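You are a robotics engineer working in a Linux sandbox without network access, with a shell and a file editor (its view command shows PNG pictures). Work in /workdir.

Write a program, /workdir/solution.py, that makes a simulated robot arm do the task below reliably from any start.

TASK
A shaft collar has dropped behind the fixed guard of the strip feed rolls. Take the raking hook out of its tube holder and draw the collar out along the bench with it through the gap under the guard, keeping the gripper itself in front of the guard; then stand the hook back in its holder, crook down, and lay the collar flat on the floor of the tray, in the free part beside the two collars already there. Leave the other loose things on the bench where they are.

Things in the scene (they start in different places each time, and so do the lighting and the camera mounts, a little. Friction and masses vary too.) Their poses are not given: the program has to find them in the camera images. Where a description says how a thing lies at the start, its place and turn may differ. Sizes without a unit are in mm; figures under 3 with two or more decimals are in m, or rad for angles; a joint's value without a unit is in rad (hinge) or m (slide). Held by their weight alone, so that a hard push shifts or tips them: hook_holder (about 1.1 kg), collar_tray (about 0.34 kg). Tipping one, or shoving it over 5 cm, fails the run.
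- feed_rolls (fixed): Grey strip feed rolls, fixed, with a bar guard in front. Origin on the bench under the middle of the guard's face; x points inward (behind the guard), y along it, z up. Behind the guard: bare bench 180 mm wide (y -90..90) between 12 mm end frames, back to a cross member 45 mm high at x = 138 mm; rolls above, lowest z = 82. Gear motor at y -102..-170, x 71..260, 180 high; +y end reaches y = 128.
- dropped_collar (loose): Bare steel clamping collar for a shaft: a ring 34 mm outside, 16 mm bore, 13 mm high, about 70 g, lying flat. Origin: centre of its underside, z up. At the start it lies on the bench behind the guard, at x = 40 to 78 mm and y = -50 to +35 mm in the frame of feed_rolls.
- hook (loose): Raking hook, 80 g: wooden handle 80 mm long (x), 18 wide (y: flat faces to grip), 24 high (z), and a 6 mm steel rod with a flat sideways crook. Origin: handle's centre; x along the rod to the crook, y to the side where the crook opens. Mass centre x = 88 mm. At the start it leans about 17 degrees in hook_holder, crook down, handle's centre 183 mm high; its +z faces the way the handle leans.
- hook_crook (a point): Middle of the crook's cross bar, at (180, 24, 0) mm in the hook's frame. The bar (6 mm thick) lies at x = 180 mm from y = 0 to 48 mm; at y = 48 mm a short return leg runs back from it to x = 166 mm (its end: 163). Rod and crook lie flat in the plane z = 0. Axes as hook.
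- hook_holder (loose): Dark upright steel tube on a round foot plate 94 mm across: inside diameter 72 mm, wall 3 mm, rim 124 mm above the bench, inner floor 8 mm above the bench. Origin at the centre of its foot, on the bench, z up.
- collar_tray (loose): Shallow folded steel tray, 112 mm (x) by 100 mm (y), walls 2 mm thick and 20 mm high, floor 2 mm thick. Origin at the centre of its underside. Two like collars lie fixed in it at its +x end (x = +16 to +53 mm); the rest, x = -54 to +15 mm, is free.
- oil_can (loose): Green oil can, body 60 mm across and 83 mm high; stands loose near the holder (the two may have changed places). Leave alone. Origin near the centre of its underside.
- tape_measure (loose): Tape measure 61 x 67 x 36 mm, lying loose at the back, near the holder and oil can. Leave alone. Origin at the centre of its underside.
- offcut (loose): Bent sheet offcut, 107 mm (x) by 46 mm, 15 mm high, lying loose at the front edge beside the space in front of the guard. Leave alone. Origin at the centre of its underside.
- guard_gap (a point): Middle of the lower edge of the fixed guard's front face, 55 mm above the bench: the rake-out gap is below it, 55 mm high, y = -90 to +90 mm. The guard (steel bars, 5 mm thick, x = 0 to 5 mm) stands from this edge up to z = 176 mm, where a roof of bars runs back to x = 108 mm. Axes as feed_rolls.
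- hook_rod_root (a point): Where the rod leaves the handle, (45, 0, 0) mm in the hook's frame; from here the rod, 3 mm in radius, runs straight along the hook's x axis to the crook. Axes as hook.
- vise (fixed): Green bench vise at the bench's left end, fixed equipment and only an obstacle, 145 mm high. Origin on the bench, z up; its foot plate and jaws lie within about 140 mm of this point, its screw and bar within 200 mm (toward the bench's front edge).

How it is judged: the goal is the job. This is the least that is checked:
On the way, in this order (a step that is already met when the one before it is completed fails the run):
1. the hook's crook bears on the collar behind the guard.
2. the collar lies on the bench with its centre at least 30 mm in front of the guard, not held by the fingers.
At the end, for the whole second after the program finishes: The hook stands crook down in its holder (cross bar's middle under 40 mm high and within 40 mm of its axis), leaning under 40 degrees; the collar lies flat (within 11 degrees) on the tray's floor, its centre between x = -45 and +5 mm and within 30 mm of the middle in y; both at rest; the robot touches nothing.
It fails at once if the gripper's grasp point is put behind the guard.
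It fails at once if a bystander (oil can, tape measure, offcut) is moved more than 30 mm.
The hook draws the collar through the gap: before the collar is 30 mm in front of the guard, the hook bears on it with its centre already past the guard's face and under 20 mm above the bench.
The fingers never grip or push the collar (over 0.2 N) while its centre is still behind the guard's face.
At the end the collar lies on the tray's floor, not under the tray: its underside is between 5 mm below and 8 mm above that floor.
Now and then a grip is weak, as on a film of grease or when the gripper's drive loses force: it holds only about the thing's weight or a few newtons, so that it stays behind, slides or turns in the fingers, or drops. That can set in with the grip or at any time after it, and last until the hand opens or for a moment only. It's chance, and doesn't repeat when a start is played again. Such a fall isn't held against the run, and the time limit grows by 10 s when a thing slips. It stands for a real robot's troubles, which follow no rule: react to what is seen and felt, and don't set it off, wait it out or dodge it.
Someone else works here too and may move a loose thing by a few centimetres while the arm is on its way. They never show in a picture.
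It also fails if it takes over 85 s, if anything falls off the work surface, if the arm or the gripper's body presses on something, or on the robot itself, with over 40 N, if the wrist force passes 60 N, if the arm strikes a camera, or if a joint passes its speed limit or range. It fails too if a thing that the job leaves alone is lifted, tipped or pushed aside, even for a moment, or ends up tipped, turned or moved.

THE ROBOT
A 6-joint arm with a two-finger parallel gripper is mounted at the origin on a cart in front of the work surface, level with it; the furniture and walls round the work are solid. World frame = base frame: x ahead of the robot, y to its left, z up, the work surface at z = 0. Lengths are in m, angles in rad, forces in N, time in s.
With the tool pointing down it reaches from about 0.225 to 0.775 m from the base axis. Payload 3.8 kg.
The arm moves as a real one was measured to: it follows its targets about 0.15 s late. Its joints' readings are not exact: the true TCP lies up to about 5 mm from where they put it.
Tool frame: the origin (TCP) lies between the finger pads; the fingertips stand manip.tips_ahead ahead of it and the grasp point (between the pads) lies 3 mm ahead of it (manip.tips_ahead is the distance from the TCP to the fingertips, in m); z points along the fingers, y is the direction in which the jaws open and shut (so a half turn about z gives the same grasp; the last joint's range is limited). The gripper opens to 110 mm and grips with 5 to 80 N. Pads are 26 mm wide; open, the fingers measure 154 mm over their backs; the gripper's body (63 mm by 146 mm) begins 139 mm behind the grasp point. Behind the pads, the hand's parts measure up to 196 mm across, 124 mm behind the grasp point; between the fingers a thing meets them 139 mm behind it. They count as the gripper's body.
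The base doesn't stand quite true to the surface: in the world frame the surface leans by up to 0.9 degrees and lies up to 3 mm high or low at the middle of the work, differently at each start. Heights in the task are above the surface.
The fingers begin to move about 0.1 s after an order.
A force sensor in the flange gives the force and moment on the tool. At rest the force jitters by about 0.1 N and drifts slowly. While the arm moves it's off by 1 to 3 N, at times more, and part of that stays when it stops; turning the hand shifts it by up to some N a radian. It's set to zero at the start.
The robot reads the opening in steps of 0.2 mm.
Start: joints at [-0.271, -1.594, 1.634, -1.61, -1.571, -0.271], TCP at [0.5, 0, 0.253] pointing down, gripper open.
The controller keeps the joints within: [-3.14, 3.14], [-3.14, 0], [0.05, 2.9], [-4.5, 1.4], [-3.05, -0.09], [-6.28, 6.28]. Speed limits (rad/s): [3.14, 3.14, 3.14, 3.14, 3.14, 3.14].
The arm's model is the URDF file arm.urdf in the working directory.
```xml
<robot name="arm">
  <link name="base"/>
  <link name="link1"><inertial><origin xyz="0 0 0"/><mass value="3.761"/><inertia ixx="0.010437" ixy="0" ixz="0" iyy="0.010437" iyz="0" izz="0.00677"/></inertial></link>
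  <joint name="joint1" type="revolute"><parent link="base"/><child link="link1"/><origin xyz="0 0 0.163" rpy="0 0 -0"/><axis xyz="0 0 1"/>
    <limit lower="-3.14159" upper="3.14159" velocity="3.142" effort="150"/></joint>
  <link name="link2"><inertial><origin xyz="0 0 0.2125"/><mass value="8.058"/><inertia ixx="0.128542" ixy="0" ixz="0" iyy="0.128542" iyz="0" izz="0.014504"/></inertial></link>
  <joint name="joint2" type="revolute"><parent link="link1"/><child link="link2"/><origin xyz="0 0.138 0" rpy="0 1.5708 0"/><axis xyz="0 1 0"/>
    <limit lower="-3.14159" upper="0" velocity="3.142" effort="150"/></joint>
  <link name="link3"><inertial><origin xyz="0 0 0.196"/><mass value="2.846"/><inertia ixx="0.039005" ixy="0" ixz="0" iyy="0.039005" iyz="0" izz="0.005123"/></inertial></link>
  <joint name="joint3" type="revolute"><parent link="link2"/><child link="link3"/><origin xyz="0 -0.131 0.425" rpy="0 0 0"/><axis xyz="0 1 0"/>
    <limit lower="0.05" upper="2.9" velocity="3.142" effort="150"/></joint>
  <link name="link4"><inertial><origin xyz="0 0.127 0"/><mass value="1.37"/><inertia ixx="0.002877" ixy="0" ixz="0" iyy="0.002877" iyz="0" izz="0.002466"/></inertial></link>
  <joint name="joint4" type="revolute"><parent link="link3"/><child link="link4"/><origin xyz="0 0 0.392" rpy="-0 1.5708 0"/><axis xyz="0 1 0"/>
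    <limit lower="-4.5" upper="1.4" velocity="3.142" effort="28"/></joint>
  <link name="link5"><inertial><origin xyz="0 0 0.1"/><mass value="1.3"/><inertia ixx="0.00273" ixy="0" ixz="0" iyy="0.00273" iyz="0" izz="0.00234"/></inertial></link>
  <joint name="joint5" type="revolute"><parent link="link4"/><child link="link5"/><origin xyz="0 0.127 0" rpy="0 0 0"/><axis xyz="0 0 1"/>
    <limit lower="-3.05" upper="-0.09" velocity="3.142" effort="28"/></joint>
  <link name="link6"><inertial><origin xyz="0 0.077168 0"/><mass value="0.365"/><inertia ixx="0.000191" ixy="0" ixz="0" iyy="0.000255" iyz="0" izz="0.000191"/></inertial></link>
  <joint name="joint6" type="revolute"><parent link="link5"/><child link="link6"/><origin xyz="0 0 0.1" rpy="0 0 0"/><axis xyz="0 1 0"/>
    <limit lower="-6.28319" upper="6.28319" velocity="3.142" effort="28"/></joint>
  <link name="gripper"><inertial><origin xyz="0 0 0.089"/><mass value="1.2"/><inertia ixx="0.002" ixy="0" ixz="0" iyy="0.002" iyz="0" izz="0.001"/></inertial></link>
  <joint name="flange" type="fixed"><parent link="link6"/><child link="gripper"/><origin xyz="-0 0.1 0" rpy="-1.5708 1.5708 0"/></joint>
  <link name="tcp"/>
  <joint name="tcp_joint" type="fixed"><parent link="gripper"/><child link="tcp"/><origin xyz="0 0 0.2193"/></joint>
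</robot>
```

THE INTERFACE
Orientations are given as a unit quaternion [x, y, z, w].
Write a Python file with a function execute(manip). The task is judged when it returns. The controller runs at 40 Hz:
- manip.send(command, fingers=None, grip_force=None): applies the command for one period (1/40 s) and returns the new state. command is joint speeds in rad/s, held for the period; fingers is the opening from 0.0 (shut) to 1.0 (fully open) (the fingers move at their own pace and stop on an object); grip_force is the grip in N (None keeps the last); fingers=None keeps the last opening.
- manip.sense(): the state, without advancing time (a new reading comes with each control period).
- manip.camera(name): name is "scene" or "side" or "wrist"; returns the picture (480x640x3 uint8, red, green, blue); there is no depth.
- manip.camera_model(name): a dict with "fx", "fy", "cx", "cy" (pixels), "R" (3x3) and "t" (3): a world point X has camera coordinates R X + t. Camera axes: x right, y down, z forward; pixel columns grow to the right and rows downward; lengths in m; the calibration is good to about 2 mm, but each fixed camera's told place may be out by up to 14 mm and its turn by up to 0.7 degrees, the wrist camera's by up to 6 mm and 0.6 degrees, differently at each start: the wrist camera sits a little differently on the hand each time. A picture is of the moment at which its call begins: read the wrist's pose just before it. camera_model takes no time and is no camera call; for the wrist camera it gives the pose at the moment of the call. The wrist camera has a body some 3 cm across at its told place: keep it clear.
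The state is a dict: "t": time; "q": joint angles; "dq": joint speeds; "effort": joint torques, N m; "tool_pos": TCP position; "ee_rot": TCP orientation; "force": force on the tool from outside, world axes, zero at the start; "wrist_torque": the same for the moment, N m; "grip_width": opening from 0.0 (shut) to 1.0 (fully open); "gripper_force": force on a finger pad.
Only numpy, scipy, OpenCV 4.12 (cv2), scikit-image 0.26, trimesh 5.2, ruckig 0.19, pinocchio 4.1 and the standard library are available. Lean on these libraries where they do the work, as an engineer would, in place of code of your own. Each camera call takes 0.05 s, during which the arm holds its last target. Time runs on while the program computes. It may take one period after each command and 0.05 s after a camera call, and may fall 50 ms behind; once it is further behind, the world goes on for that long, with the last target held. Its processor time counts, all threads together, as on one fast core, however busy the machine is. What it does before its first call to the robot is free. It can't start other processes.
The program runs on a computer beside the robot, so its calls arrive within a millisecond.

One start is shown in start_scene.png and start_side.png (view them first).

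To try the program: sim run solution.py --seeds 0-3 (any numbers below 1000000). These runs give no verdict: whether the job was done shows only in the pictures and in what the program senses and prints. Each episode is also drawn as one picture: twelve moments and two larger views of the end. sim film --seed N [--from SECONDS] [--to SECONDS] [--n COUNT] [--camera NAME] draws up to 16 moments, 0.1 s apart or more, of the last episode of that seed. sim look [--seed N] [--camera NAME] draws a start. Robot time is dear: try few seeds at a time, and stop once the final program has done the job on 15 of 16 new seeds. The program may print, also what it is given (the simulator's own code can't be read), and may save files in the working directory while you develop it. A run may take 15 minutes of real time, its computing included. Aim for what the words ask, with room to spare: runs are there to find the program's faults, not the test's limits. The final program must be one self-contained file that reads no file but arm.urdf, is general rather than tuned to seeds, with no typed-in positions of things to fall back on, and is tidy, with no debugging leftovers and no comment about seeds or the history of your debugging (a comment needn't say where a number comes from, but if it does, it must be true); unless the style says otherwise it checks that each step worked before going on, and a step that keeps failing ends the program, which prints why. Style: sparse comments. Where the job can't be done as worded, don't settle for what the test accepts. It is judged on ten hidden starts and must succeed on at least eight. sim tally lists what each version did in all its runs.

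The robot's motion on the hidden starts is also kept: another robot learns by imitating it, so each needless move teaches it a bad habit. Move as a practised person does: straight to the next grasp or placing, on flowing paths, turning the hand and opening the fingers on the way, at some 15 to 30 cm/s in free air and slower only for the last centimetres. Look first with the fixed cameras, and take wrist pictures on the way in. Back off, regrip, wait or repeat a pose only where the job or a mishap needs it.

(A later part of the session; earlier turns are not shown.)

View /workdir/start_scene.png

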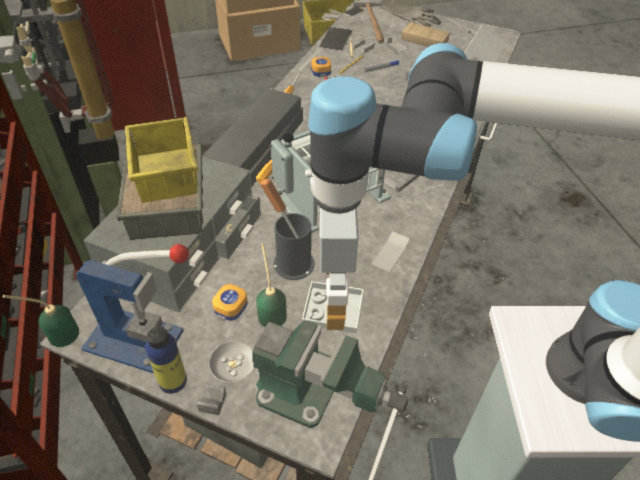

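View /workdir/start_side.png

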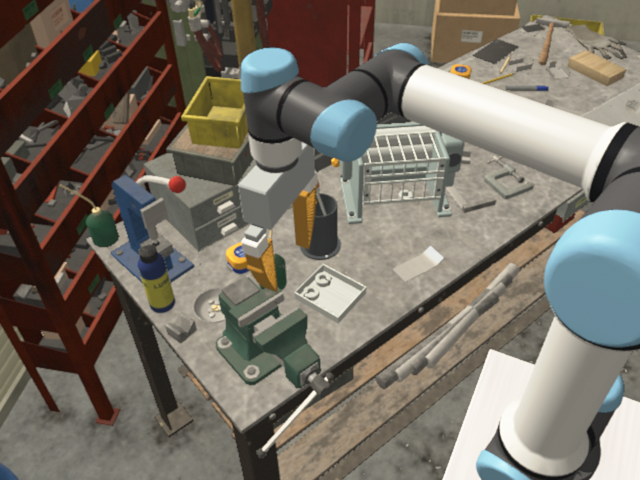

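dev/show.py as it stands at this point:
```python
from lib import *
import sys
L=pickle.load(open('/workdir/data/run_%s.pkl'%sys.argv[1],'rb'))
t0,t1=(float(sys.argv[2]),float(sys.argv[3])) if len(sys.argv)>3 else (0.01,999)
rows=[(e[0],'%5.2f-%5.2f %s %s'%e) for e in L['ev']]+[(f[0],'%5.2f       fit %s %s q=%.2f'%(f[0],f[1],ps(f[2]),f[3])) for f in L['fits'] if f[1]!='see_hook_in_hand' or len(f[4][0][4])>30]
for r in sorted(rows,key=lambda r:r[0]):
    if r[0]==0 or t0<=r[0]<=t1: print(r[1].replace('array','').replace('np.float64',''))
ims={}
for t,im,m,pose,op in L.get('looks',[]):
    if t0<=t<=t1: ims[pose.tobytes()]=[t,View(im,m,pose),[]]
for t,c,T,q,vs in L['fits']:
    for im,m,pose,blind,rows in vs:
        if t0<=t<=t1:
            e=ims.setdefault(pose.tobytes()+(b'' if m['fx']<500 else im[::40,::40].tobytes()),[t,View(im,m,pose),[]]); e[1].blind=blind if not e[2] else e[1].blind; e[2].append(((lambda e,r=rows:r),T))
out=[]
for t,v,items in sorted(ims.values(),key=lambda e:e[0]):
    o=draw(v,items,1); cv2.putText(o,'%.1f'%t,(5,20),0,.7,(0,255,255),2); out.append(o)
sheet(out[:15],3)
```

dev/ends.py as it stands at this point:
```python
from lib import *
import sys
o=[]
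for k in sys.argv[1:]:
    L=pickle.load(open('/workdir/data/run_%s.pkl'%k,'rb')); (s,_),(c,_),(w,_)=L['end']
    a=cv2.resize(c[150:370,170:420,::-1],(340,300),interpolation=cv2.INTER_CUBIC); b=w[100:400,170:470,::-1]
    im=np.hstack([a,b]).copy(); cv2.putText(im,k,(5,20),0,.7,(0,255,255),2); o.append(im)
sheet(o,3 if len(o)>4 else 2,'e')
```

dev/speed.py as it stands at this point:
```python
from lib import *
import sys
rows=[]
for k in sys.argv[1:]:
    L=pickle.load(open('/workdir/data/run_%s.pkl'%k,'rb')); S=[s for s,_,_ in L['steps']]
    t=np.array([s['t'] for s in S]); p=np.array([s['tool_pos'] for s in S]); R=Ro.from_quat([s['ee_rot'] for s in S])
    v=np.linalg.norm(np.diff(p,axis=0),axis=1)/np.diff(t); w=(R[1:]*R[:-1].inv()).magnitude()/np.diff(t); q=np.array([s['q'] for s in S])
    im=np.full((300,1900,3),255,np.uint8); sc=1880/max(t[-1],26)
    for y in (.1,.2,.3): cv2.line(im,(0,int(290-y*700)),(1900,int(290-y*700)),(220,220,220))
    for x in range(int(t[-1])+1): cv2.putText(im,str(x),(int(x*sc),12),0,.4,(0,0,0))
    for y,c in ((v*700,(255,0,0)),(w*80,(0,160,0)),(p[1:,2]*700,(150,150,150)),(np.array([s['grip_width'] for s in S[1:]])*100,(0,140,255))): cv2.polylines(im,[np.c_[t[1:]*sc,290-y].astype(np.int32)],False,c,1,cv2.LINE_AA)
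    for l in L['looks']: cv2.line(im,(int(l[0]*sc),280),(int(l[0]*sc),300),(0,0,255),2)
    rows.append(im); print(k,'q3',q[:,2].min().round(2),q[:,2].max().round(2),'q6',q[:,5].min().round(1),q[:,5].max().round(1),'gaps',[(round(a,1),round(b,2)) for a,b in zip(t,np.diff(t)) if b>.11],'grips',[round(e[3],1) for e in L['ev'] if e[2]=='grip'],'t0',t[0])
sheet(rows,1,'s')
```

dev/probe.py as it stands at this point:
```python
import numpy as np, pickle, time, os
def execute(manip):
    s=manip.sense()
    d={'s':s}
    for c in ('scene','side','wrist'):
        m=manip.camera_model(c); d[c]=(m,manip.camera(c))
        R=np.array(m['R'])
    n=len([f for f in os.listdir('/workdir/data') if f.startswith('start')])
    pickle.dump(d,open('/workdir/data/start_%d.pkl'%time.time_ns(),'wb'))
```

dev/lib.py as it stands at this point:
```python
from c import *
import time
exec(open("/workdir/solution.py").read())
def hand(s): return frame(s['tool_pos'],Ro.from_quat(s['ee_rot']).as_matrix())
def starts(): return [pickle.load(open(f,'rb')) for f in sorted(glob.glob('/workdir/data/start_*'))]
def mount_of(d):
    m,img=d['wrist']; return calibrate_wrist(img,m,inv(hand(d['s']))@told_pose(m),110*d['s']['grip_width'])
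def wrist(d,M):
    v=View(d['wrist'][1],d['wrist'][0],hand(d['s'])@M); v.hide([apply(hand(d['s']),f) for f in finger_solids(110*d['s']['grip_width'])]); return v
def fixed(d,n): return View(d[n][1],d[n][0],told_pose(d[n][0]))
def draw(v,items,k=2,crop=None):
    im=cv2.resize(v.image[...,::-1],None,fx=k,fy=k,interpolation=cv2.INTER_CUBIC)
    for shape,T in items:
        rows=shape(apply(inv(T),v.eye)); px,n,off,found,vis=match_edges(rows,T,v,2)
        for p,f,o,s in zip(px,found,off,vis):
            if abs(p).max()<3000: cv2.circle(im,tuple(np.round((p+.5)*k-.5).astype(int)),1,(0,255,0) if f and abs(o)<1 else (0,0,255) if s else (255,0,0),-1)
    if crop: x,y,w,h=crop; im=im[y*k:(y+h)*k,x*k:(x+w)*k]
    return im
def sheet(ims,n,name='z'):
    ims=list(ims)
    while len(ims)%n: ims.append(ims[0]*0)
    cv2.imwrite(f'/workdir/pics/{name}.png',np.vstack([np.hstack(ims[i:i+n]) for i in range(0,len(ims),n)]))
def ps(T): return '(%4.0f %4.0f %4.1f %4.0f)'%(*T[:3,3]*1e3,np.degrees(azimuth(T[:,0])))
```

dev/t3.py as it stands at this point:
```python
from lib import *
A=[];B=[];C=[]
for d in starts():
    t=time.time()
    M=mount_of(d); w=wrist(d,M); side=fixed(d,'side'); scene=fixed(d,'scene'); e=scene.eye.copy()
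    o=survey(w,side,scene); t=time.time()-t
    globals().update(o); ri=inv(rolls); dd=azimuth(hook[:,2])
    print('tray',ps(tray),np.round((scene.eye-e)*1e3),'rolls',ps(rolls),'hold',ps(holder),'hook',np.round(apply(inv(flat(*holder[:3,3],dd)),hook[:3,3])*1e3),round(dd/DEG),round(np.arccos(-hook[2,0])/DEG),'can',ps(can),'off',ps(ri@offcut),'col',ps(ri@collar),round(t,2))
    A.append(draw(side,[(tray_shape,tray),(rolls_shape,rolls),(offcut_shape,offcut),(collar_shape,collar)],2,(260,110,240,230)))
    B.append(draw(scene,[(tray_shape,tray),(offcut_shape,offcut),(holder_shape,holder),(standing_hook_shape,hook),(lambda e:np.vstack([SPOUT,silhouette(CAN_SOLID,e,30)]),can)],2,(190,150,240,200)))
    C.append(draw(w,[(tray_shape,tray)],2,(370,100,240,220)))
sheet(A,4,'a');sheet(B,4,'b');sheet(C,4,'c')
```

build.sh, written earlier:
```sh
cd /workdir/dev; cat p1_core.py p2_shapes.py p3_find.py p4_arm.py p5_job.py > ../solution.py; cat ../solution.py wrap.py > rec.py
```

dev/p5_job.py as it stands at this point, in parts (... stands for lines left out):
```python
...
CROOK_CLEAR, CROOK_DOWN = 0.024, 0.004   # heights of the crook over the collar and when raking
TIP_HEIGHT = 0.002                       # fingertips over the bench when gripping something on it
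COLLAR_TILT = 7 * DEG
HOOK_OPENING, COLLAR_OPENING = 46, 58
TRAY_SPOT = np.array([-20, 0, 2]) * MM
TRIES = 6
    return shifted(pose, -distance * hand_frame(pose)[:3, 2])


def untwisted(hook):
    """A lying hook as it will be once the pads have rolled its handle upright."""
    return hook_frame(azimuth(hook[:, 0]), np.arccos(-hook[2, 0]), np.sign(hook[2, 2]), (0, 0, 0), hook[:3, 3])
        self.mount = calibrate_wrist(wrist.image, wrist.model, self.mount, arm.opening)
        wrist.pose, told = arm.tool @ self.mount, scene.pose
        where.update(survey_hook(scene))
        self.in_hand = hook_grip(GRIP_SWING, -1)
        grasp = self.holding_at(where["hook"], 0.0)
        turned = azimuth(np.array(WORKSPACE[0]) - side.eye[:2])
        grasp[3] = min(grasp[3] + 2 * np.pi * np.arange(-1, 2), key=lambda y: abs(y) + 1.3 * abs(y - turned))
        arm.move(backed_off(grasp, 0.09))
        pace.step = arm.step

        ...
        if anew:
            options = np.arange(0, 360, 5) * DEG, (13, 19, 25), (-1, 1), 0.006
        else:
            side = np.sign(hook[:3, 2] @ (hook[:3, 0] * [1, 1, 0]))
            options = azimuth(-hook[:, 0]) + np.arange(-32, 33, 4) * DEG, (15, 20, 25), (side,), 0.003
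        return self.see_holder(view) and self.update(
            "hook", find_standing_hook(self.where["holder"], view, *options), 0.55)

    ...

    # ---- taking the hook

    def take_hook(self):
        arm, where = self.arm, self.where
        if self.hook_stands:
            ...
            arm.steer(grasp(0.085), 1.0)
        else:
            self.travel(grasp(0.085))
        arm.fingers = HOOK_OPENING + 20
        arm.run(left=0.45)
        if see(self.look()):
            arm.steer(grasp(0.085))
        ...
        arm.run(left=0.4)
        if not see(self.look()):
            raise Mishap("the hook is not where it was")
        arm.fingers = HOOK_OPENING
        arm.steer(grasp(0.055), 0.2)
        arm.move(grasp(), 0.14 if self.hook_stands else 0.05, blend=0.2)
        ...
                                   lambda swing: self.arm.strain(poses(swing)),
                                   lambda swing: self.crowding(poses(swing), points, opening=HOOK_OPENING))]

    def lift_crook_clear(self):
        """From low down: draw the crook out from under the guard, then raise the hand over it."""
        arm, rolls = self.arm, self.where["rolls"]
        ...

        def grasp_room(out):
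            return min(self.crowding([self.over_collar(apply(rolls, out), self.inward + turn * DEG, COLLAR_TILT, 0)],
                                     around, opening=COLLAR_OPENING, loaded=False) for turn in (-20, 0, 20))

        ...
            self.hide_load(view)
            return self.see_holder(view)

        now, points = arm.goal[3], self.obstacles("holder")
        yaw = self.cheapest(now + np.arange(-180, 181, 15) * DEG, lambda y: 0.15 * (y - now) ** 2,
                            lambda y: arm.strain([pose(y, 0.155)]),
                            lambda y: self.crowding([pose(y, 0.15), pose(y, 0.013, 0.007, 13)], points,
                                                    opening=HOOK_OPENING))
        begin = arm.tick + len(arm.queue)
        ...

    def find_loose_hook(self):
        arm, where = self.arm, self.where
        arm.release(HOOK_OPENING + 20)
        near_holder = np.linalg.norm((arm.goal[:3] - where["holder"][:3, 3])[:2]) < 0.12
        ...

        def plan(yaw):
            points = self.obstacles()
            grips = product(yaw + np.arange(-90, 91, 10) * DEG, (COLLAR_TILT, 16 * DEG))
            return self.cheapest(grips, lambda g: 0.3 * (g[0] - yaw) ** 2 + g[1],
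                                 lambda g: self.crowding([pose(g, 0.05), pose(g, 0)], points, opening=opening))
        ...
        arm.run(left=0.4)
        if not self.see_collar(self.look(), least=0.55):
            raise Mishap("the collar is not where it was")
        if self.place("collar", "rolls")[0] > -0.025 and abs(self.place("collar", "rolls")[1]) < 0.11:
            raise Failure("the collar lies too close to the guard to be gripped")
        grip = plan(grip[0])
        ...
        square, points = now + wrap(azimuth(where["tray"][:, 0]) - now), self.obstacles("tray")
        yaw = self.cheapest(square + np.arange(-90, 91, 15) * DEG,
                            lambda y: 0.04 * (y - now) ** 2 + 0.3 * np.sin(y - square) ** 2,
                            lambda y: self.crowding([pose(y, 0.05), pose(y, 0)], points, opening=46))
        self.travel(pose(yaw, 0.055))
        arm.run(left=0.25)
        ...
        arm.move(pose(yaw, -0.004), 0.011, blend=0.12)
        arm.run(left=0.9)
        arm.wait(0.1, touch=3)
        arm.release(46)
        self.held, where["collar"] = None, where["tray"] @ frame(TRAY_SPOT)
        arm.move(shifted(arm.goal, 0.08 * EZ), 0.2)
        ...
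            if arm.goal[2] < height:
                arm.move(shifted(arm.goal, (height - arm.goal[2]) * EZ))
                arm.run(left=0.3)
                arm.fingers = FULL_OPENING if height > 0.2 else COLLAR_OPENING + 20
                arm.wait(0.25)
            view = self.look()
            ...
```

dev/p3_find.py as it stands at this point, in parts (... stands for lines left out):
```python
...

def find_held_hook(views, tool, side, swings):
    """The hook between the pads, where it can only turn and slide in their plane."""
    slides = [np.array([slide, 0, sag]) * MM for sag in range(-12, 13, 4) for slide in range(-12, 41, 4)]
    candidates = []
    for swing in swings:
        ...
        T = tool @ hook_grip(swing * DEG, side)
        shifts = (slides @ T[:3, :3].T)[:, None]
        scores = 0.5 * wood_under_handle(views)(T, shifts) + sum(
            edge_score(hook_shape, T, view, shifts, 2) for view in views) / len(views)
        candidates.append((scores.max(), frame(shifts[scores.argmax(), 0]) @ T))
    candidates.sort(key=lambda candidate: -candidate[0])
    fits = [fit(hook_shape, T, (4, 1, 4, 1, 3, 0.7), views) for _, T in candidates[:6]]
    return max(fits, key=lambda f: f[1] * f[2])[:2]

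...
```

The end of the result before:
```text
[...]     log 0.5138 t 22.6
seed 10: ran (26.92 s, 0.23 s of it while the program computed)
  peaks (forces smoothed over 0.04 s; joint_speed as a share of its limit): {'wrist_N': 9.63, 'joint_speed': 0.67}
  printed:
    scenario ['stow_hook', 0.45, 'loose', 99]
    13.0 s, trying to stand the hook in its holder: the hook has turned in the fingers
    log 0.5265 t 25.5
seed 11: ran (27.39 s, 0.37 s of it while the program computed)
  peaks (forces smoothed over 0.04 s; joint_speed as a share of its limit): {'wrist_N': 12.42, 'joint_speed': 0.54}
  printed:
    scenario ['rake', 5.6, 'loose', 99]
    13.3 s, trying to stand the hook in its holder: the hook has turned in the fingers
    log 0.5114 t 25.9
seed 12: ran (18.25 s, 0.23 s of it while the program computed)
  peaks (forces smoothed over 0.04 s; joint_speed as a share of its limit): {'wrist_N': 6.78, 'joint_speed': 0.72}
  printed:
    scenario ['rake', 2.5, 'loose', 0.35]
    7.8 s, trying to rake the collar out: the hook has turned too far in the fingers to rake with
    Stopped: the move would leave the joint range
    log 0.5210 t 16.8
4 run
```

```bash
cd /workdir/dev; python show.py 0.5210 4 31 | cut -c1-150;  python ends.py 0.5138 0.5265 0.5114 0.5210; python speed.py 0.5210
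```

View /workdir/pics/z.png

View /workdir/pics/e.png

```text
 0.00- 0.00 move (([ 667., -248.,  261.]), ([-209.,  -13.,   -5.]), (0.0))
 0.00- 1.10 survey None
 0.00       fit calibrate_wrist (   0   -2 -5.8    0) q=1.00
 0.00       fit find_holder ( 641 -224 -0.9    0) q=0.91
 0.00       fit find_standing_hook ( 681 -264 173.3  160) q=1.00
 4.35- 4.62 grip 15.690678733031676
 4.62- 4.62 move (([ 706., -270.,  320.]), ([-208.,  -12.,   -5.]), (0.0))
 4.62- 4.70 plan_rake ((-0.06, (6.938893903907228e-18), 0), (-0.08726646259971647))
 4.62- 7.85 rake EXC Mishap('the hook has turned too far in the fingers to rake with')
 4.70- 4.75 travel 286
 4.75- 4.75 move (([ 388., -145.,  204.]), ([-73.,  41.,   0.]), ([-11.,  28.,   0.]))
 5.72- 5.72 see_hook_in_hand (([-0.6,  0.2, -1.4]), (37.6), ([-110.3,  -24.3,  141.2]))
 5.72       fit see_hook_in_hand ( 703 -269 316.4  161) q=0.90
 6.72- 6.72 see_hook_in_hand (([-0.9,  0.1, -2. ]), (37.6), ([-110.7,  -23.6,  140.7]))
 6.72- 6.72 move (([ 392., -157.,   68.]), ([-73.,  39.,   0.]), (0.0))
 6.72       fit see_hook_in_hand ( 538 -181 264.6 -139) q=0.89
 7.67- 7.85 see_hook_in_hand (([13.4,  0.1, 35.5]), (-1.2), ([ 17.1, -24. , 215.5]))
 7.67       fit see_hook_in_hand ( 393 -147 195.7  -75) q=0.19
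 8.30- 8.30 move (([ 390., -151.,  198.]), ([-73.,  40.,   0.]), (0.0))
 8.30- 8.30 lift_crook_clear None
 8.30- 8.30 move (([ 390., -151.,  240.]), ([-73.,  40.,   0.]), (0.0))
 8.30- 9.85 measure_held_hook None
 8.30-10.00 recover_hook None
 9.85- 9.85 see_hook_in_hand (([14.4,  0. , 34.7]), (0.4), ([ 13.3, -24.1, 214.7]))
 9.85-10.00 find_collar_at_guard None
 9.85       fit see_hook_in_hand ( 393 -163 203.9  -74) q=0.49
10.00-15.75 stow_hook None
10.00       fit find_collar ( 501 -335 -0.1  -68) q=0.28
10.03-10.12 travel 443
10.12-10.12 move (([ 661., -203.,  371.]), ([-13.,  -0.,  -0.]), ([ 0.,  0., 50.]))
10.90-10.90 see_hook_in_hand (([13.7, -0.1, 34.9]), (1.9), ([  7.8, -24. , 214.9]))
10.90       fit see_hook_in_hand ( 482 -171 289.3  -54) q=0.61
10.97       fit find_holder ( 644 -223  2.3    0) q=0.97
11.00       fit see_flat ( 502 -151 -0.9  -41) q=0.64
11.05       fit see_flat ( 503 -150 -0.9  -44) q=0.32
11.80-11.88 see_hook_in_hand (([13.8, -0.1, 34.9]), (1.7), ([  8.6, -24. , 214.9]))
11.88       fit see_hook_in_hand ( 642 -196 338.4  -18) q=0.67
11.90-11.90 move (([ 662., -202.,  332.]), ([-13.,  -2.,   0.]), (0.0))
11.90-11.90 move (([ 668., -204.,  247.]), ([-13.,  -2.,   0.]), (0.0))
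11.90-11.90 move (([ 623., -194.,  228.]), ([-13.,  11.,  -0.]), (0.0))
11.90       fit find_holder ( 644 -223  2.2    0) q=0.90
15.28-15.28 move (([ 608., -190.,  301.]), ([-13.,  11.,  -0.]), (0.0))
15.75-15.88 travel 640
15.75-16.80 take_hook EXC Failure('the move would leave the joint range')
15.88-15.88 move (([ 643., -198.,  267.]), ([-13., -23.,   0.]), ([0., 0., 0.]))
16.50       fit find_holder ( 644 -223  2.5    0) q=0.88
16.65-16.65 move (([ 625., -193.,  235.]), ([-39., -17.,  -3.]), (0.0))
16.65       fit find_standing_hook ( 614 -181 182.1  -33) q=0.72
0.5210 q3 0.39 2.45 q6 -0.3 3.1 gaps [(np.float64(9.8), np.float64(0.12))] grips [15.7] t0 0.4
/workdir/dev/speed.py:7: RuntimeWarning: invalid value encountered in divide
  v=np.linalg.norm(np.diff(p,axis=0),axis=1)/np.diff(t); w=(R[1:]*R[:-1].inv()).magnitude()/np.diff(t); q=np.array([s['q'] for s in S])
/workdir/dev/speed.py:11: RuntimeWarning: invalid value encountered in cast
  for y,c in ((v*700,(255,0,0)),(w*80,(0,160,0)),(p[1:,2]*700,(150,150,150)),(np.array([s['grip_width'] for s in S[1:]])*100,(0,140,255))): cv2.polylines(im,[np.c_[t[1:]*sc,290-y].astype(np.int32)],False,c,1,cv2.LINE_AA)
```

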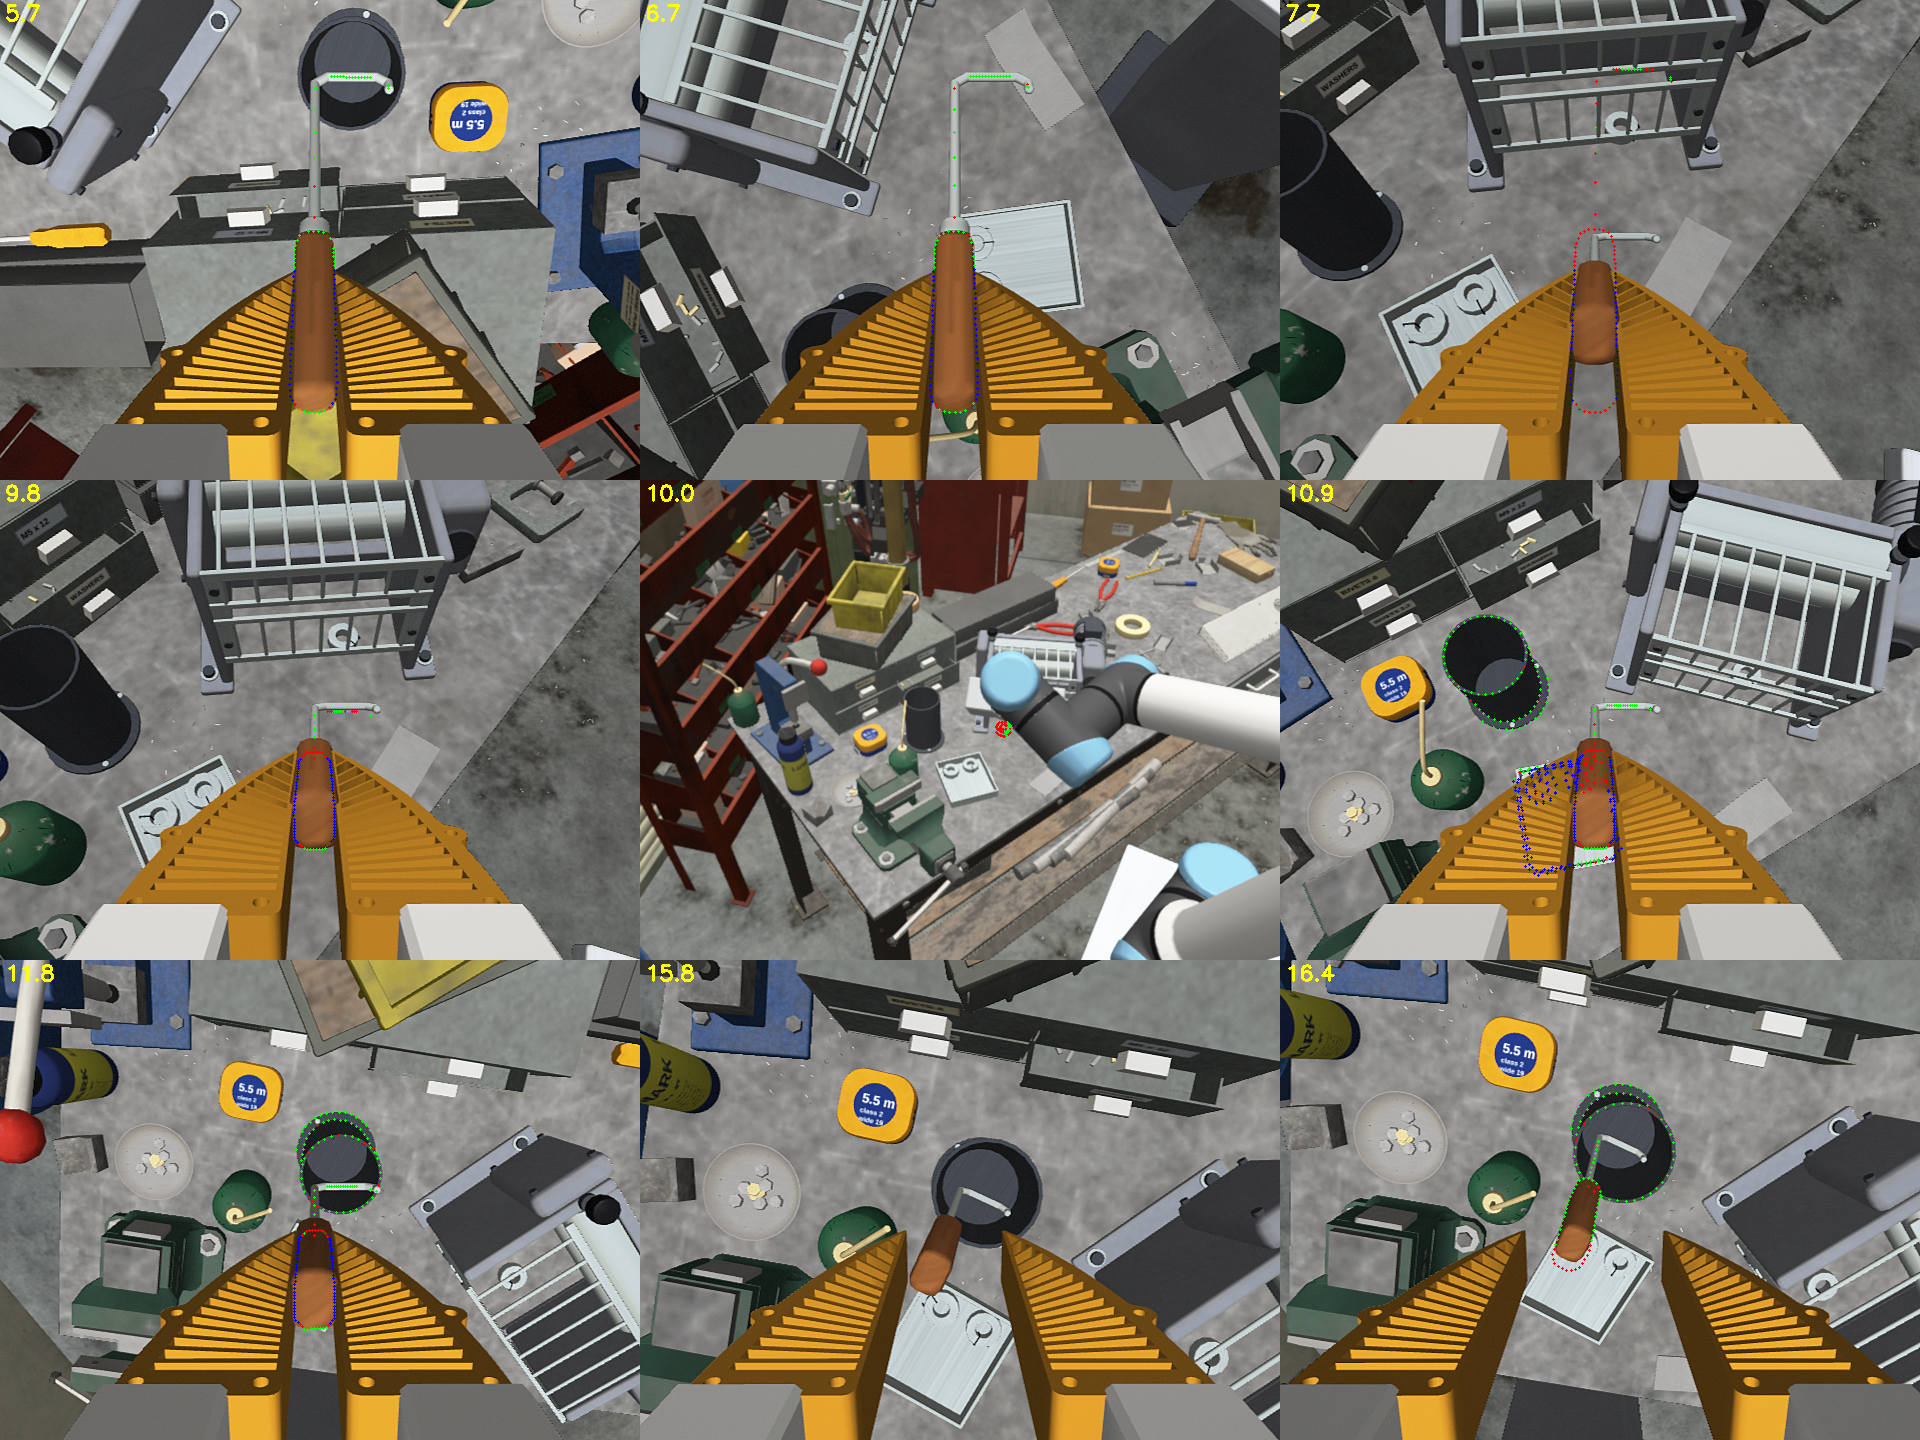

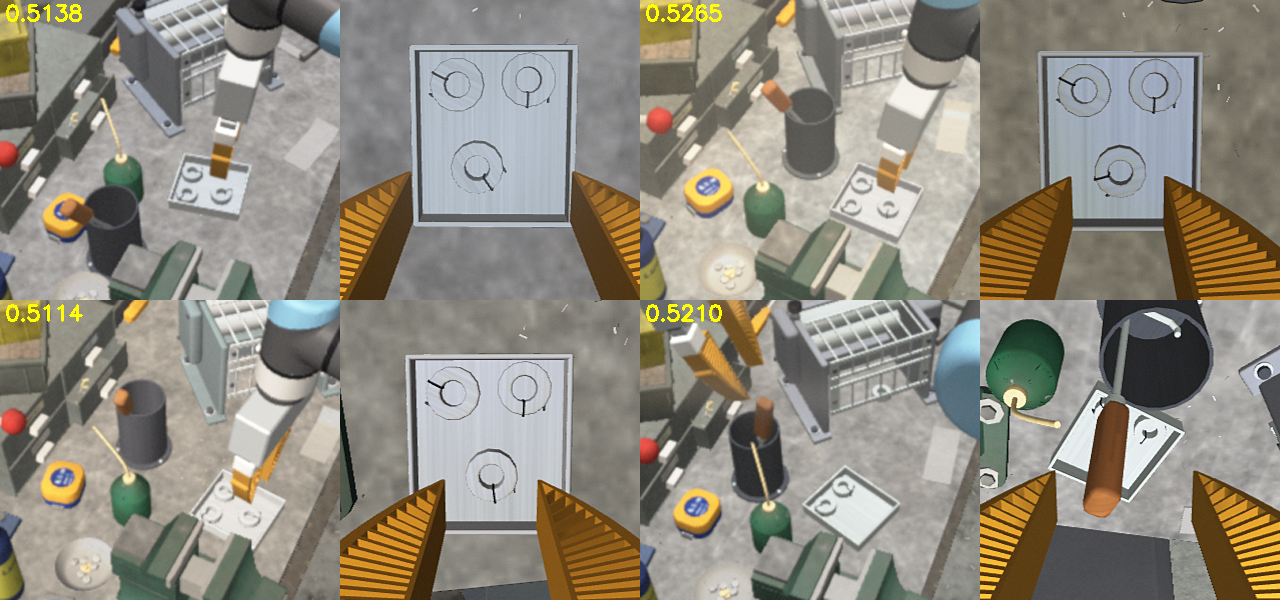

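```bash
cd /workdir/dev; python - <<'E'
s=open('p5_job.py').read()
def rep(a,b,n=1):
    global s
    assert s.count(a)==n,(a,s.count(a)); s=s.replace(a,b)
rep("HOOK_OPENING, COLLAR_OPENING = 46, 58","OPENING, NARROW_OPENING = 56, 46")
rep('''        arm.fingers = HOOK_OPENING + 20
''','''        arm.fingers = OPENING
''')
rep('''        arm.fingers = HOOK_OPENING
''','')
rep("HOOK_OPENING + 20","OPENING")
rep("FULL_OPENING if height > 0.2 else COLLAR_OPENING + 20","FULL_OPENING if height > 0.2 else OPENING")
s=s.replace("HOOK_OPENING","OPENING").replace("COLLAR_OPENING","OPENING").replace("else 46","else NARROW_OPENING").replace("opening=46","opening=NARROW_OPENING").replace("release(46)","release(NARROW_OPENING)")
i=s.index('    def take_hook'); j=s.index('    def lift_crook_clear')
s=s[:i]+'''    def grasp_pose(self, grip, yaw):
        """Hand pose for a grip on the handle, with the fingertips kept off the bench."""
        hook = self.where["hook"] if self.hook_stands else untwisted(self.where["hook"])
        pose = hand_pose(hook @ inv(grip), yaw)
        lowest_tip = apply(hand_frame(pose), box((-13, 13), (0,), (22,)))[:, 2].min()
        return shifted(pose, max(0, self.on_bench(pose[:3])[2] + TIP_HEIGHT - lowest_tip) * EZ)

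    def plan_grip(self, yaw):
        """The grip on the handle that is best for raking, as far as reach and room allow."""
        hook, points = self.where["hook"], self.obstacles("hook")
        side = standing_side(hook) if self.hook_stands else np.sign(hook[2, 2])

        def effort(swing):
            pose = self.grasp_pose(hook_grip(swing, side), yaw)
            lifted = shifted(pose, (0.145 if self.hook_stands else 0.03) * EZ)
            return self.arm.strain([backed_off(pose, 0.085), lifted]) + self.crowding([pose], points, opening=OPENING)

        swings = np.radians((38, 31, 15, 0) if self.hook_stands else (40, 46, 52, 60, 70))
        return hook_grip(self.cheapest(swings, lambda swing: 0.6 * abs(swing - GRIP_SWING) + 2 * (
            not RAKE_SWINGS[0] < swing < RAKE_SWINGS[1]), effort), side)

    def take_hook(self):
        arm, where = self.arm, self.where
        see = self.see_standing_hook if self.hook_stands else self.see_lying_hook
        yaw = arm.goal[3] if self.hook_stands else self.inward
        grip = self.plan_grip(yaw)
        yaw = self.grasp_pose(grip, yaw)[3]

        def grasp(back=0.0):
            return backed_off(self.grasp_pose(grip, yaw), back)

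        if self.first_approach:
            arm.steer(grasp(0.085), 1.0)
        else:
            self.travel(grasp(0.085))
        self.first_approach, arm.fingers = False, OPENING
        arm.run(left=0.4)
        if see(self.look()):
            arm.steer(grasp(0.085))
        arm.move(grasp(0.055), 0.06, blend=0.3)
        arm.run(left=0.4)
        if not see(self.look()):
            raise Mishap("the hook is not where it was")
        arm.steer(grasp(0.055), 0.2)
        arm.move(grasp(), 0.14 if self.hook_stands else 0.05, blend=0.2)
        if arm.run(left=0.05, touch=6):
            raise Mishap("touched something while reaching for the hook")
        if not 13 < arm.grip(60) < 21:
            raise Mishap("missed the hook's handle")
        self.held, arm.least_opening, self.hook_slipped = "hook", 10, False
        self.in_hand = inv(hand_frame(grasp())) @ (where["hook"] if self.hook_stands else untwisted(where["hook"]))
        if self.hook_stands:
            arm.move(shifted(arm.goal, apply(where["holder"], 0.155 * EZ) - self.crook_at(arm.goal)), 0.22)
        else:
            self.lift_crook_clear()
        self.hook_stands = False

'''+s[j:]
rep('''            side = np.sign(hook[:3, 2] @ (hook[:3, 0] * [1, 1, 0]))
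            options = azimuth(-hook[:, 0]) + np.arange(-32, 33, 4) * DEG, (15, 20, 25), (side,), 0.003
''','''            directions = azimuth(-hook[:, 0]) + np.arange(-32, 33, 4) * DEG
            options = directions, (15, 20, 25), (standing_side(hook),), 0.003
''')
rep('''def untwisted''','''def standing_side(hook):
    """Which way a standing hook's crook opens, seen from the side its handle leans to."""
    return np.sign(hook[:2, 2] @ hook[:2, 0])


def untwisted''')
rep('''        self.in_hand = hook_grip(GRIP_SWING, -1)
        grasp = self.holding_at(where["hook"], 0.0)
        turned = azimuth(np.array(WORKSPACE[0]) - side.eye[:2])
        grasp[3] = min(grasp[3] + 2 * np.pi * np.arange(-1, 2), key=lambda y: abs(y) + 1.3 * abs(y - turned))
''','''        grasp = hand_pose(where["hook"] @ inv(hook_grip(GRIP_SWING, -1)), 0.0)
        # Turn the way that leaves less turning for later; the side camera looks into the guard.
        inward = azimuth(side.pose[:, 2])
        grasp[3] = min(grasp[3] + 2 * np.pi * np.arange(-1, 2), key=lambda y: abs(y) + 1.3 * abs(y - inward))
''')
rep('''        now, points = arm.goal[3], self.obstacles("holder")
''','''        def reach(yaw):
            poses = [pose(yaw, 0.155)]
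            if not self.collar_is_out:
                retaken = hook_frame(yaw, 17 * DEG, self.side, CROOK_MIDDLE, apply(where["holder"], 0.155 * EZ))
                poses += [hand_pose(retaken @ inv(hook_grip(GRIP_SWING, self.side)), yaw + turn) for turn in (0,)]
            return arm.strain(poses)

        now, points = arm.goal[3], self.obstacles("holder")
'''.replace("poses += [hand_pose(retaken @ inv(hook_grip(GRIP_SWING, self.side)), yaw + turn) for turn in (0,)]","poses.append(hand_pose(retaken @ inv(hook_grip(GRIP_SWING, self.side)), yaw))"))
rep('''lambda y: 0.15 * (y - now) ** 2,
                            lambda y: arm.strain([pose(y, 0.155)]),
''','''lambda y: 0.15 * (y - now) ** 2, reach,
''')
rep('[0] > -0.025 and','[0] > -0.012 and')
rep("(COLLAR_TILT, 16 * DEG))","(COLLAR_TILT, 15 * DEG, 23 * DEG))")
open('p5_job.py','w').write(s)
s=open('p3_find.py').read()
rep("fit(hook_shape, T, (4, 1, 4, 1, 3, 0.7), views)","fit(held_hook_shape, T, (6, 1, 4, 1, 3, 0.7), views, (8, 4, 2))")
rep("edge_score(hook_shape, T, view, shifts, 2)","edge_score(held_hook_shape, T, view, shifts, 2)")
rep("range(-12, 41, 4)","range(-12, 49, 4)")
open('p3_find.py','w').write(s)
E
sh build.sh; cd ..; mkdir -p data/old; mv data/start_* data/old/; sim run dev/probe.py --seeds 100-139 | tail -1; cd dev; cat > t3.py <<'E'
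from lib import *
import lib,sys
Q=[]; _r=require
def rq(f,l,n): Q.append('%s %.2f'%(n[:4],f[1])); return f[0]
lib.require=rq
A=[];B=[]
for n,d in enumerate(starts()):
    Q.clear(); M=mount_of(d); w=wrist(d,M); side=fixed(d,'side'); scene=fixed(d,'scene'); e=scene.eye.copy(); e2=side.eye.copy()
    o=survey_hook(scene); o.update(survey_bench(w,side,scene)); sh=frame(scene.eye-e); o['holder']=sh@o['holder']; o['hook']=sh@o['hook']; o['can']=find_oil_can(scene,o['holder'],.2)
    globals().update(o); ri=inv(rolls)
    print(n,*Q,np.round((scene.eye-e)[:2]*1e3),np.round((side.eye-e2)[:2]*1e3),'R',ps(rolls),'H',np.round(holder[:2,3]*1e3),round(azimuth(hook[:,2])/DEG),'can',round(azimuth(can[:,0])/DEG),'off',ps(ri@offcut),'col',np.round((ri@collar)[:2,3]*1e3))
    A.append(draw(side,[(tray_shape,tray),(rolls_shape,rolls),(offcut_shape,offcut),(collar_shape,collar)],1,(260,110,240,230)))
    B.append(draw(scene,[(tray_shape,tray),(offcut_shape,offcut),(holder_shape,holder),(standing_hook_shape,hook),(lambda e:np.vstack([SPOUT[::2],silhouette(CAN_SOLID,e,20)]),can)],1,(190,150,240,200)))
sheet(A,8,'a');sheet(B,8,'b')
E
OMP_NUM_THREADS=1 python t3.py
```

View /workdir/pics/b.png

```text
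40 run
0 fing 1.00 hold 0.94 hook 1.00 tray 0.83 feed 0.75 offc 0.38 [6. 0.] [ 16. -18.] R ( 456 -435 -1.0  -57) H [ 592. -281.] -8 can -96 off (-185  -77 -1.1  -58) col [ 73. -40.]
1 fing 0.97 hold 0.98 hook 1.00 tray 0.77 feed 0.86 offc 0.98 [ -4. -10.] [3. 5.] R ( 446 -369 -0.8  -62) H [ 640. -175.] -20 can -48 off (-147  -51  0.2  -53) col [54. 30.]
2 fing 0.99 hold 0.92 hook 1.00 tray 0.84 feed 0.89 offc 0.69 [6. 4.] [ 7. -9.] R ( 480 -386 -1.4  -70) H [ 633. -152.] -62 can -78 off (-138 -103  1.8  -30) col [77. -1.]
3 fing 0.95 hold 0.93 hook 1.00 tray 0.81 feed 0.85 offc 0.94 [ 10. -14.] [ 5. 18.] R ( 442 -342 -0.2  -66) H [ 608. -233.] -50 can -24 off (-100  -78 -2.3  -34) col [ 66. -11.]
4 fing 0.96 hold 0.93 hook 0.96 tray 0.89 feed 0.83 offc 0.48 [ 6. -4.] [20. -3.] R ( 460 -351 -0.1  -69) H [ 610. -151.] -44 can -60 off (-150  -83  0.3  140) col [53. 12.]
5 fing 0.99 hold 0.93 hook 0.98 tray 0.81 feed 0.77 offc 0.95 [8. 2.] [10. 10.] R ( 486 -413 -0.5  -63) H [ 595. -273.] -14 can -60 off (-160  -68  4.3  -37) col [ 55. -34.]
6 fing 0.99 hold 0.76 hook 1.00 tray 0.70 feed 0.60 offc 0.98 [4. 8.] [1. 1.] R ( 474 -367 -0.3  -57) H [ 636. -134.] -13 can -78 off (-126  -77 -1.0  -52) col [54. -2.]
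7 fing 1.00 hold 0.94 hook 1.00 tray 0.78 feed 0.83 offc 0.99 [-4.  0.] [ 2. -9.] R ( 431 -406 -0.5  -56) H [ 585. -270.] -74 can -36 off (-175   26  4.5  -68) col [64. 29.]
8 fing 1.00 hold 0.88 hook 0.95 tray 0.83 feed 0.68 offc 0.86 [24.  4.] [-5. -8.] R ( 456 -418 -0.9  -67) H [ 613. -290.] -37 can -84 off (-144  -57  3.9  -31) col [ 49. -40.]
9 fing 1.00 hold 0.85 hook 0.96 tray 0.78 feed 0.75 offc 0.99 [  4. -26.] [ 15. -18.] R ( 454 -410 -1.0  -67) H [ 627. -177.] -38 can -42 off (-132  -84  3.6  -56) col [ 66. -34.]
10 fing 0.99 hold 0.62 hook 1.00 tray 0.48 feed 0.71 offc 0.89 [ 2. -8.] [-3. 34.] R ( 472 -371  0.5  -69) H [ 579. -170.] -96 can -126 off (-146 -101  3.5  -42) col [ 45. -19.]
11 fing 0.97 hold 0.84 hook 1.00 tray 0.70 feed 0.72 offc 0.85 [  8. -10.] [-10.   9.] R ( 431 -346 -0.1  -61) H [ 633. -146.] -13 can -42 off (-115  -56  1.9  -44) col [ 72. -42.]
12 fing 1.00 hold 0.89 hook 0.96 tray 0.64 feed 0.60 offc 0.98 [-6.  2.] [ 5. 18.] R ( 421 -330 -0.3  -72) H [ 606. -176.] 4 can -66 off (-116  -31 -1.3  -42) col [46. -7.]
13 fing 0.92 hold 0.96 hook 1.00 tray 0.78 feed 0.79 offc 0.97 [10. -8.] [-7. -1.] R ( 456 -415 -0.0  -61) H [ 619. -270.] -25 can -48 off (-138  -39  3.1  -51) col [57. 35.]
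14 fing 0.99 hold 0.92 hook 0.98 tray 0.77 feed 0.74 offc 0.99 [ 10. -14.] [ 8. -2.] R ( 448 -427 -0.5  -60) H [ 605. -306.] -91 can -24 off (-168  -20  5.1  -42) col [65.  5.]
15 fing 0.99 hold 0.92 hook 1.00 tray 0.86 feed 0.79 offc 0.94 [ 0. 20.] [-3.  6.] R ( 442 -419 -0.7  -58) H [ 612. -180.] -76 can -36 off (-134  -15 -0.1  -74) col [ 42. -40.]
16 fing 0.96 hold 0.79 hook 0.98 tray 0.76 feed 0.89 offc 0.88 [14. -6.] [3. 6.] R ( 444 -326 -0.0  -68) H [ 588. -141.] -50 can -72 off ( -88  -98 -1.5  -50) col [50.  8.]
17 fing 0.94 hold 0.94 hook 1.00 tray 0.72 feed 0.65 offc 0.52 [  6. -42.] [ 14. -14.] R ( 433 -401 -1.0  -60) H [ 592. -258.] -84 can -66 off (-143  -26 -1.5  -56) col [ 58. -28.]
18 fing 0.98 hold 0.90 hook 1.00 tray 0.74 feed 0.86 offc 0.97 [14. -6.] [-4.  5.] R ( 479 -383 -0.6  -69) H [ 568. -251.] -2 can -60 off (-134  -84 -2.5  -51) col [ 61. -45.]
19 fing 1.00 hold 0.90 hook 1.00 tray 0.90 feed 0.72 offc 0.80 [16.  4.] [ 14. -26.] R ( 478 -372 -1.4  -70) H [ 606. -144.] -2 can -90 off (-127 -110  3.5  -40) col [ 67. -46.]
20 fing 0.99 hold 0.94 hook 0.84 tray 0.82 feed 0.72 offc 0.96 [12.  2.] [  7. -10.] R ( 462 -420 -0.9  -59) H [ 616. -159.] -44 can -102 off (-147  -69  1.6  -67) col [65. -4.]
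21 fing 1.00 hold 0.85 hook 1.00 tray 0.81 feed 0.77 offc 0.97 [ 14. -18.] [ -2. -18.] R ( 445 -334 -1.0  -62) H [ 641. -143.] -20 can -72 off ( -87  -85  2.8  -64) col [62. 18.]
22 fing 0.96 hold 0.87 hook 1.00 tray 0.63 feed 0.77 offc 0.95 [  4. -20.] [ 2. 25.] R ( 476 -396  0.3  -69) H [ 611. -229.] -25 can -66 off (-175  -62  0.7  -54) col [75. -7.]
23 fing 0.98 hold 0.85 hook 1.00 tray 0.70 feed 0.70 offc 1.00 [12. -2.] [5. 2.] R ( 456 -366 -0.4  -68) H [ 592. -214.] -62 can -54 off (-106 -113  2.6  -42) col [47. 20.]
24 fing 0.98 hold 0.93 hook 0.98 tray 0.72 feed 0.72 offc 0.89 [  0. -22.] [ 28. -21.] R ( 445 -408 -0.6  -58) H [ 589. -217.] -68 can -66 off (-149  -61  2.8  -52) col [63. 27.]
25 fing 0.93 hold 0.69 hook 1.00 tray 0.76 feed 0.84 offc 1.00 [6. 8.] [ 9. -2.] R ( 445 -327 -1.0  -69) H [634. -96.] -14 can -102 off (-103  -75  0.6  -51) col [44. 17.]
26 fing 1.00 hold 0.91 hook 1.00 tray 0.66 feed 0.81 offc 0.86 [  6. -20.] [-1.  3.] R ( 449 -370 -0.2  -62) H [ 635. -184.] -20 can -108 off (-108  -38  2.2  -50) col [42. 12.]
27 fing 1.00 hold 0.81 hook 1.00 tray 0.81 feed 0.79 offc 0.98 [20.  2.] [13.  7.] R ( 437 -352 -0.1  -56) H [ 662. -111.] -69 can -84 off (-113  -33  2.9  -45) col [53.  0.]
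28 fing 0.91 hold 0.88 hook 0.93 tray 0.64 feed 0.85 offc 0.78 [ 14. -16.] [  6. -15.] R ( 451 -363 -1.2  -64) H [ 630. -274.] -62 can -90 off (-121  -54  0.8  -64) col [44. -1.]
29 fing 0.98 hold 0.92 hook 0.98 tray 0.91 feed 0.81 offc 0.96 [ 4. 14.] [20. -4.] R ( 428 -407 -1.2  -57) H [ 627. -213.] 10 can -48 off (-154  -32  2.9  -55) col [70. 17.]
30 fing 0.99 hold 0.85 hook 1.00 tray 0.74 feed 0.78 offc 1.00 [16. -2.] [10.  7.] R ( 454 -361 -0.5  -65) H [ 622. -157.] -8 can -54 off (-123  -84  1.3  -49) col [ 69. -12.]
31 fing 0.98 hold 0.73 hook 1.00 tray 0.81 feed 0.85 offc 0.85 [ -4. -20.] [11. -4.] R ( 457 -350 -0.6  -69) H [ 632. -139.] -8 can 66 off ( -91  -74 -0.8  -25) col [44. 33.]
32 fing 0.97 hold 0.93 hook 0.93 tray 0.73 feed 0.87 offc 0.66 [ 6. -4.] [ 8. -9.] R ( 450 -390 -0.0  -56) H [ 630. -218.] 10 can -90 off (-148  -38  1.0  127) col [73.  1.]
33 fing 0.96 hold 0.95 hook 1.00 tray 0.83 feed 0.79 offc 0.74 [-14. -14.] [12. 12.] R ( 455 -432 -0.1  -62) H [ 608. -246.] -25 can -54 off (-157  -40  1.7  -67) col [ 66. -31.]
34 fing 0.96 hold 0.90 hook 1.00 tray 0.85 feed 0.77 offc 0.90 [18. -6.] [ 9. -6.] R ( 487 -413 -0.6  -58) H [ 569. -247.] -49 can -102 off (-194  -33  3.9  -50) col [50. 16.]
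35 fing 0.98 hold 0.86 hook 1.00 tray 0.72 feed 0.58 offc 0.99 [ -2. -24.] [ 11. -21.] R ( 433 -359 -0.5  -55) H [ 595. -221.] -68 can -78 off (-121   -6  3.4  -47) col [ 51. -35.]
36 fing 0.96 hold 0.82 hook 0.98 tray 0.85 feed 0.78 offc 0.89 [0. 0.] [  8. -23.] R ( 472 -388 -1.5  -65) H [ 623. -265.] -69 can -54 off (-129  -84  3.7  -37) col [70. -7.]
37 fing 0.99 hold 0.73 hook 0.98 tray 0.79 feed 0.79 offc 0.79 [ 14. -12.] [0. 6.] R ( 446 -417 -0.5  -61) H [ 651. -119.] -2 can -54 off (-171  -28  4.0  -51) col [ 59. -11.]
38 fing 0.97 hold 0.93 hook 1.00 tray 0.73 feed 0.88 offc 0.40 [18. -8.] [10. -2.] R ( 445 -388 -0.5  -55) H [ 580. -163.] -62 can -96 off (-151  -71 -0.4  -60) col [75. -1.]
39 fing 0.97 hold 0.88 hook 1.00 tray 0.84 feed 0.76 offc 0.95 [ 4. -6.] [12. -5.] R ( 446 -352 -0.7  -70) H [ 617. -187.] -68 can -84 off (-112  -77  5.1  -36) col [ 77. -46.]
```

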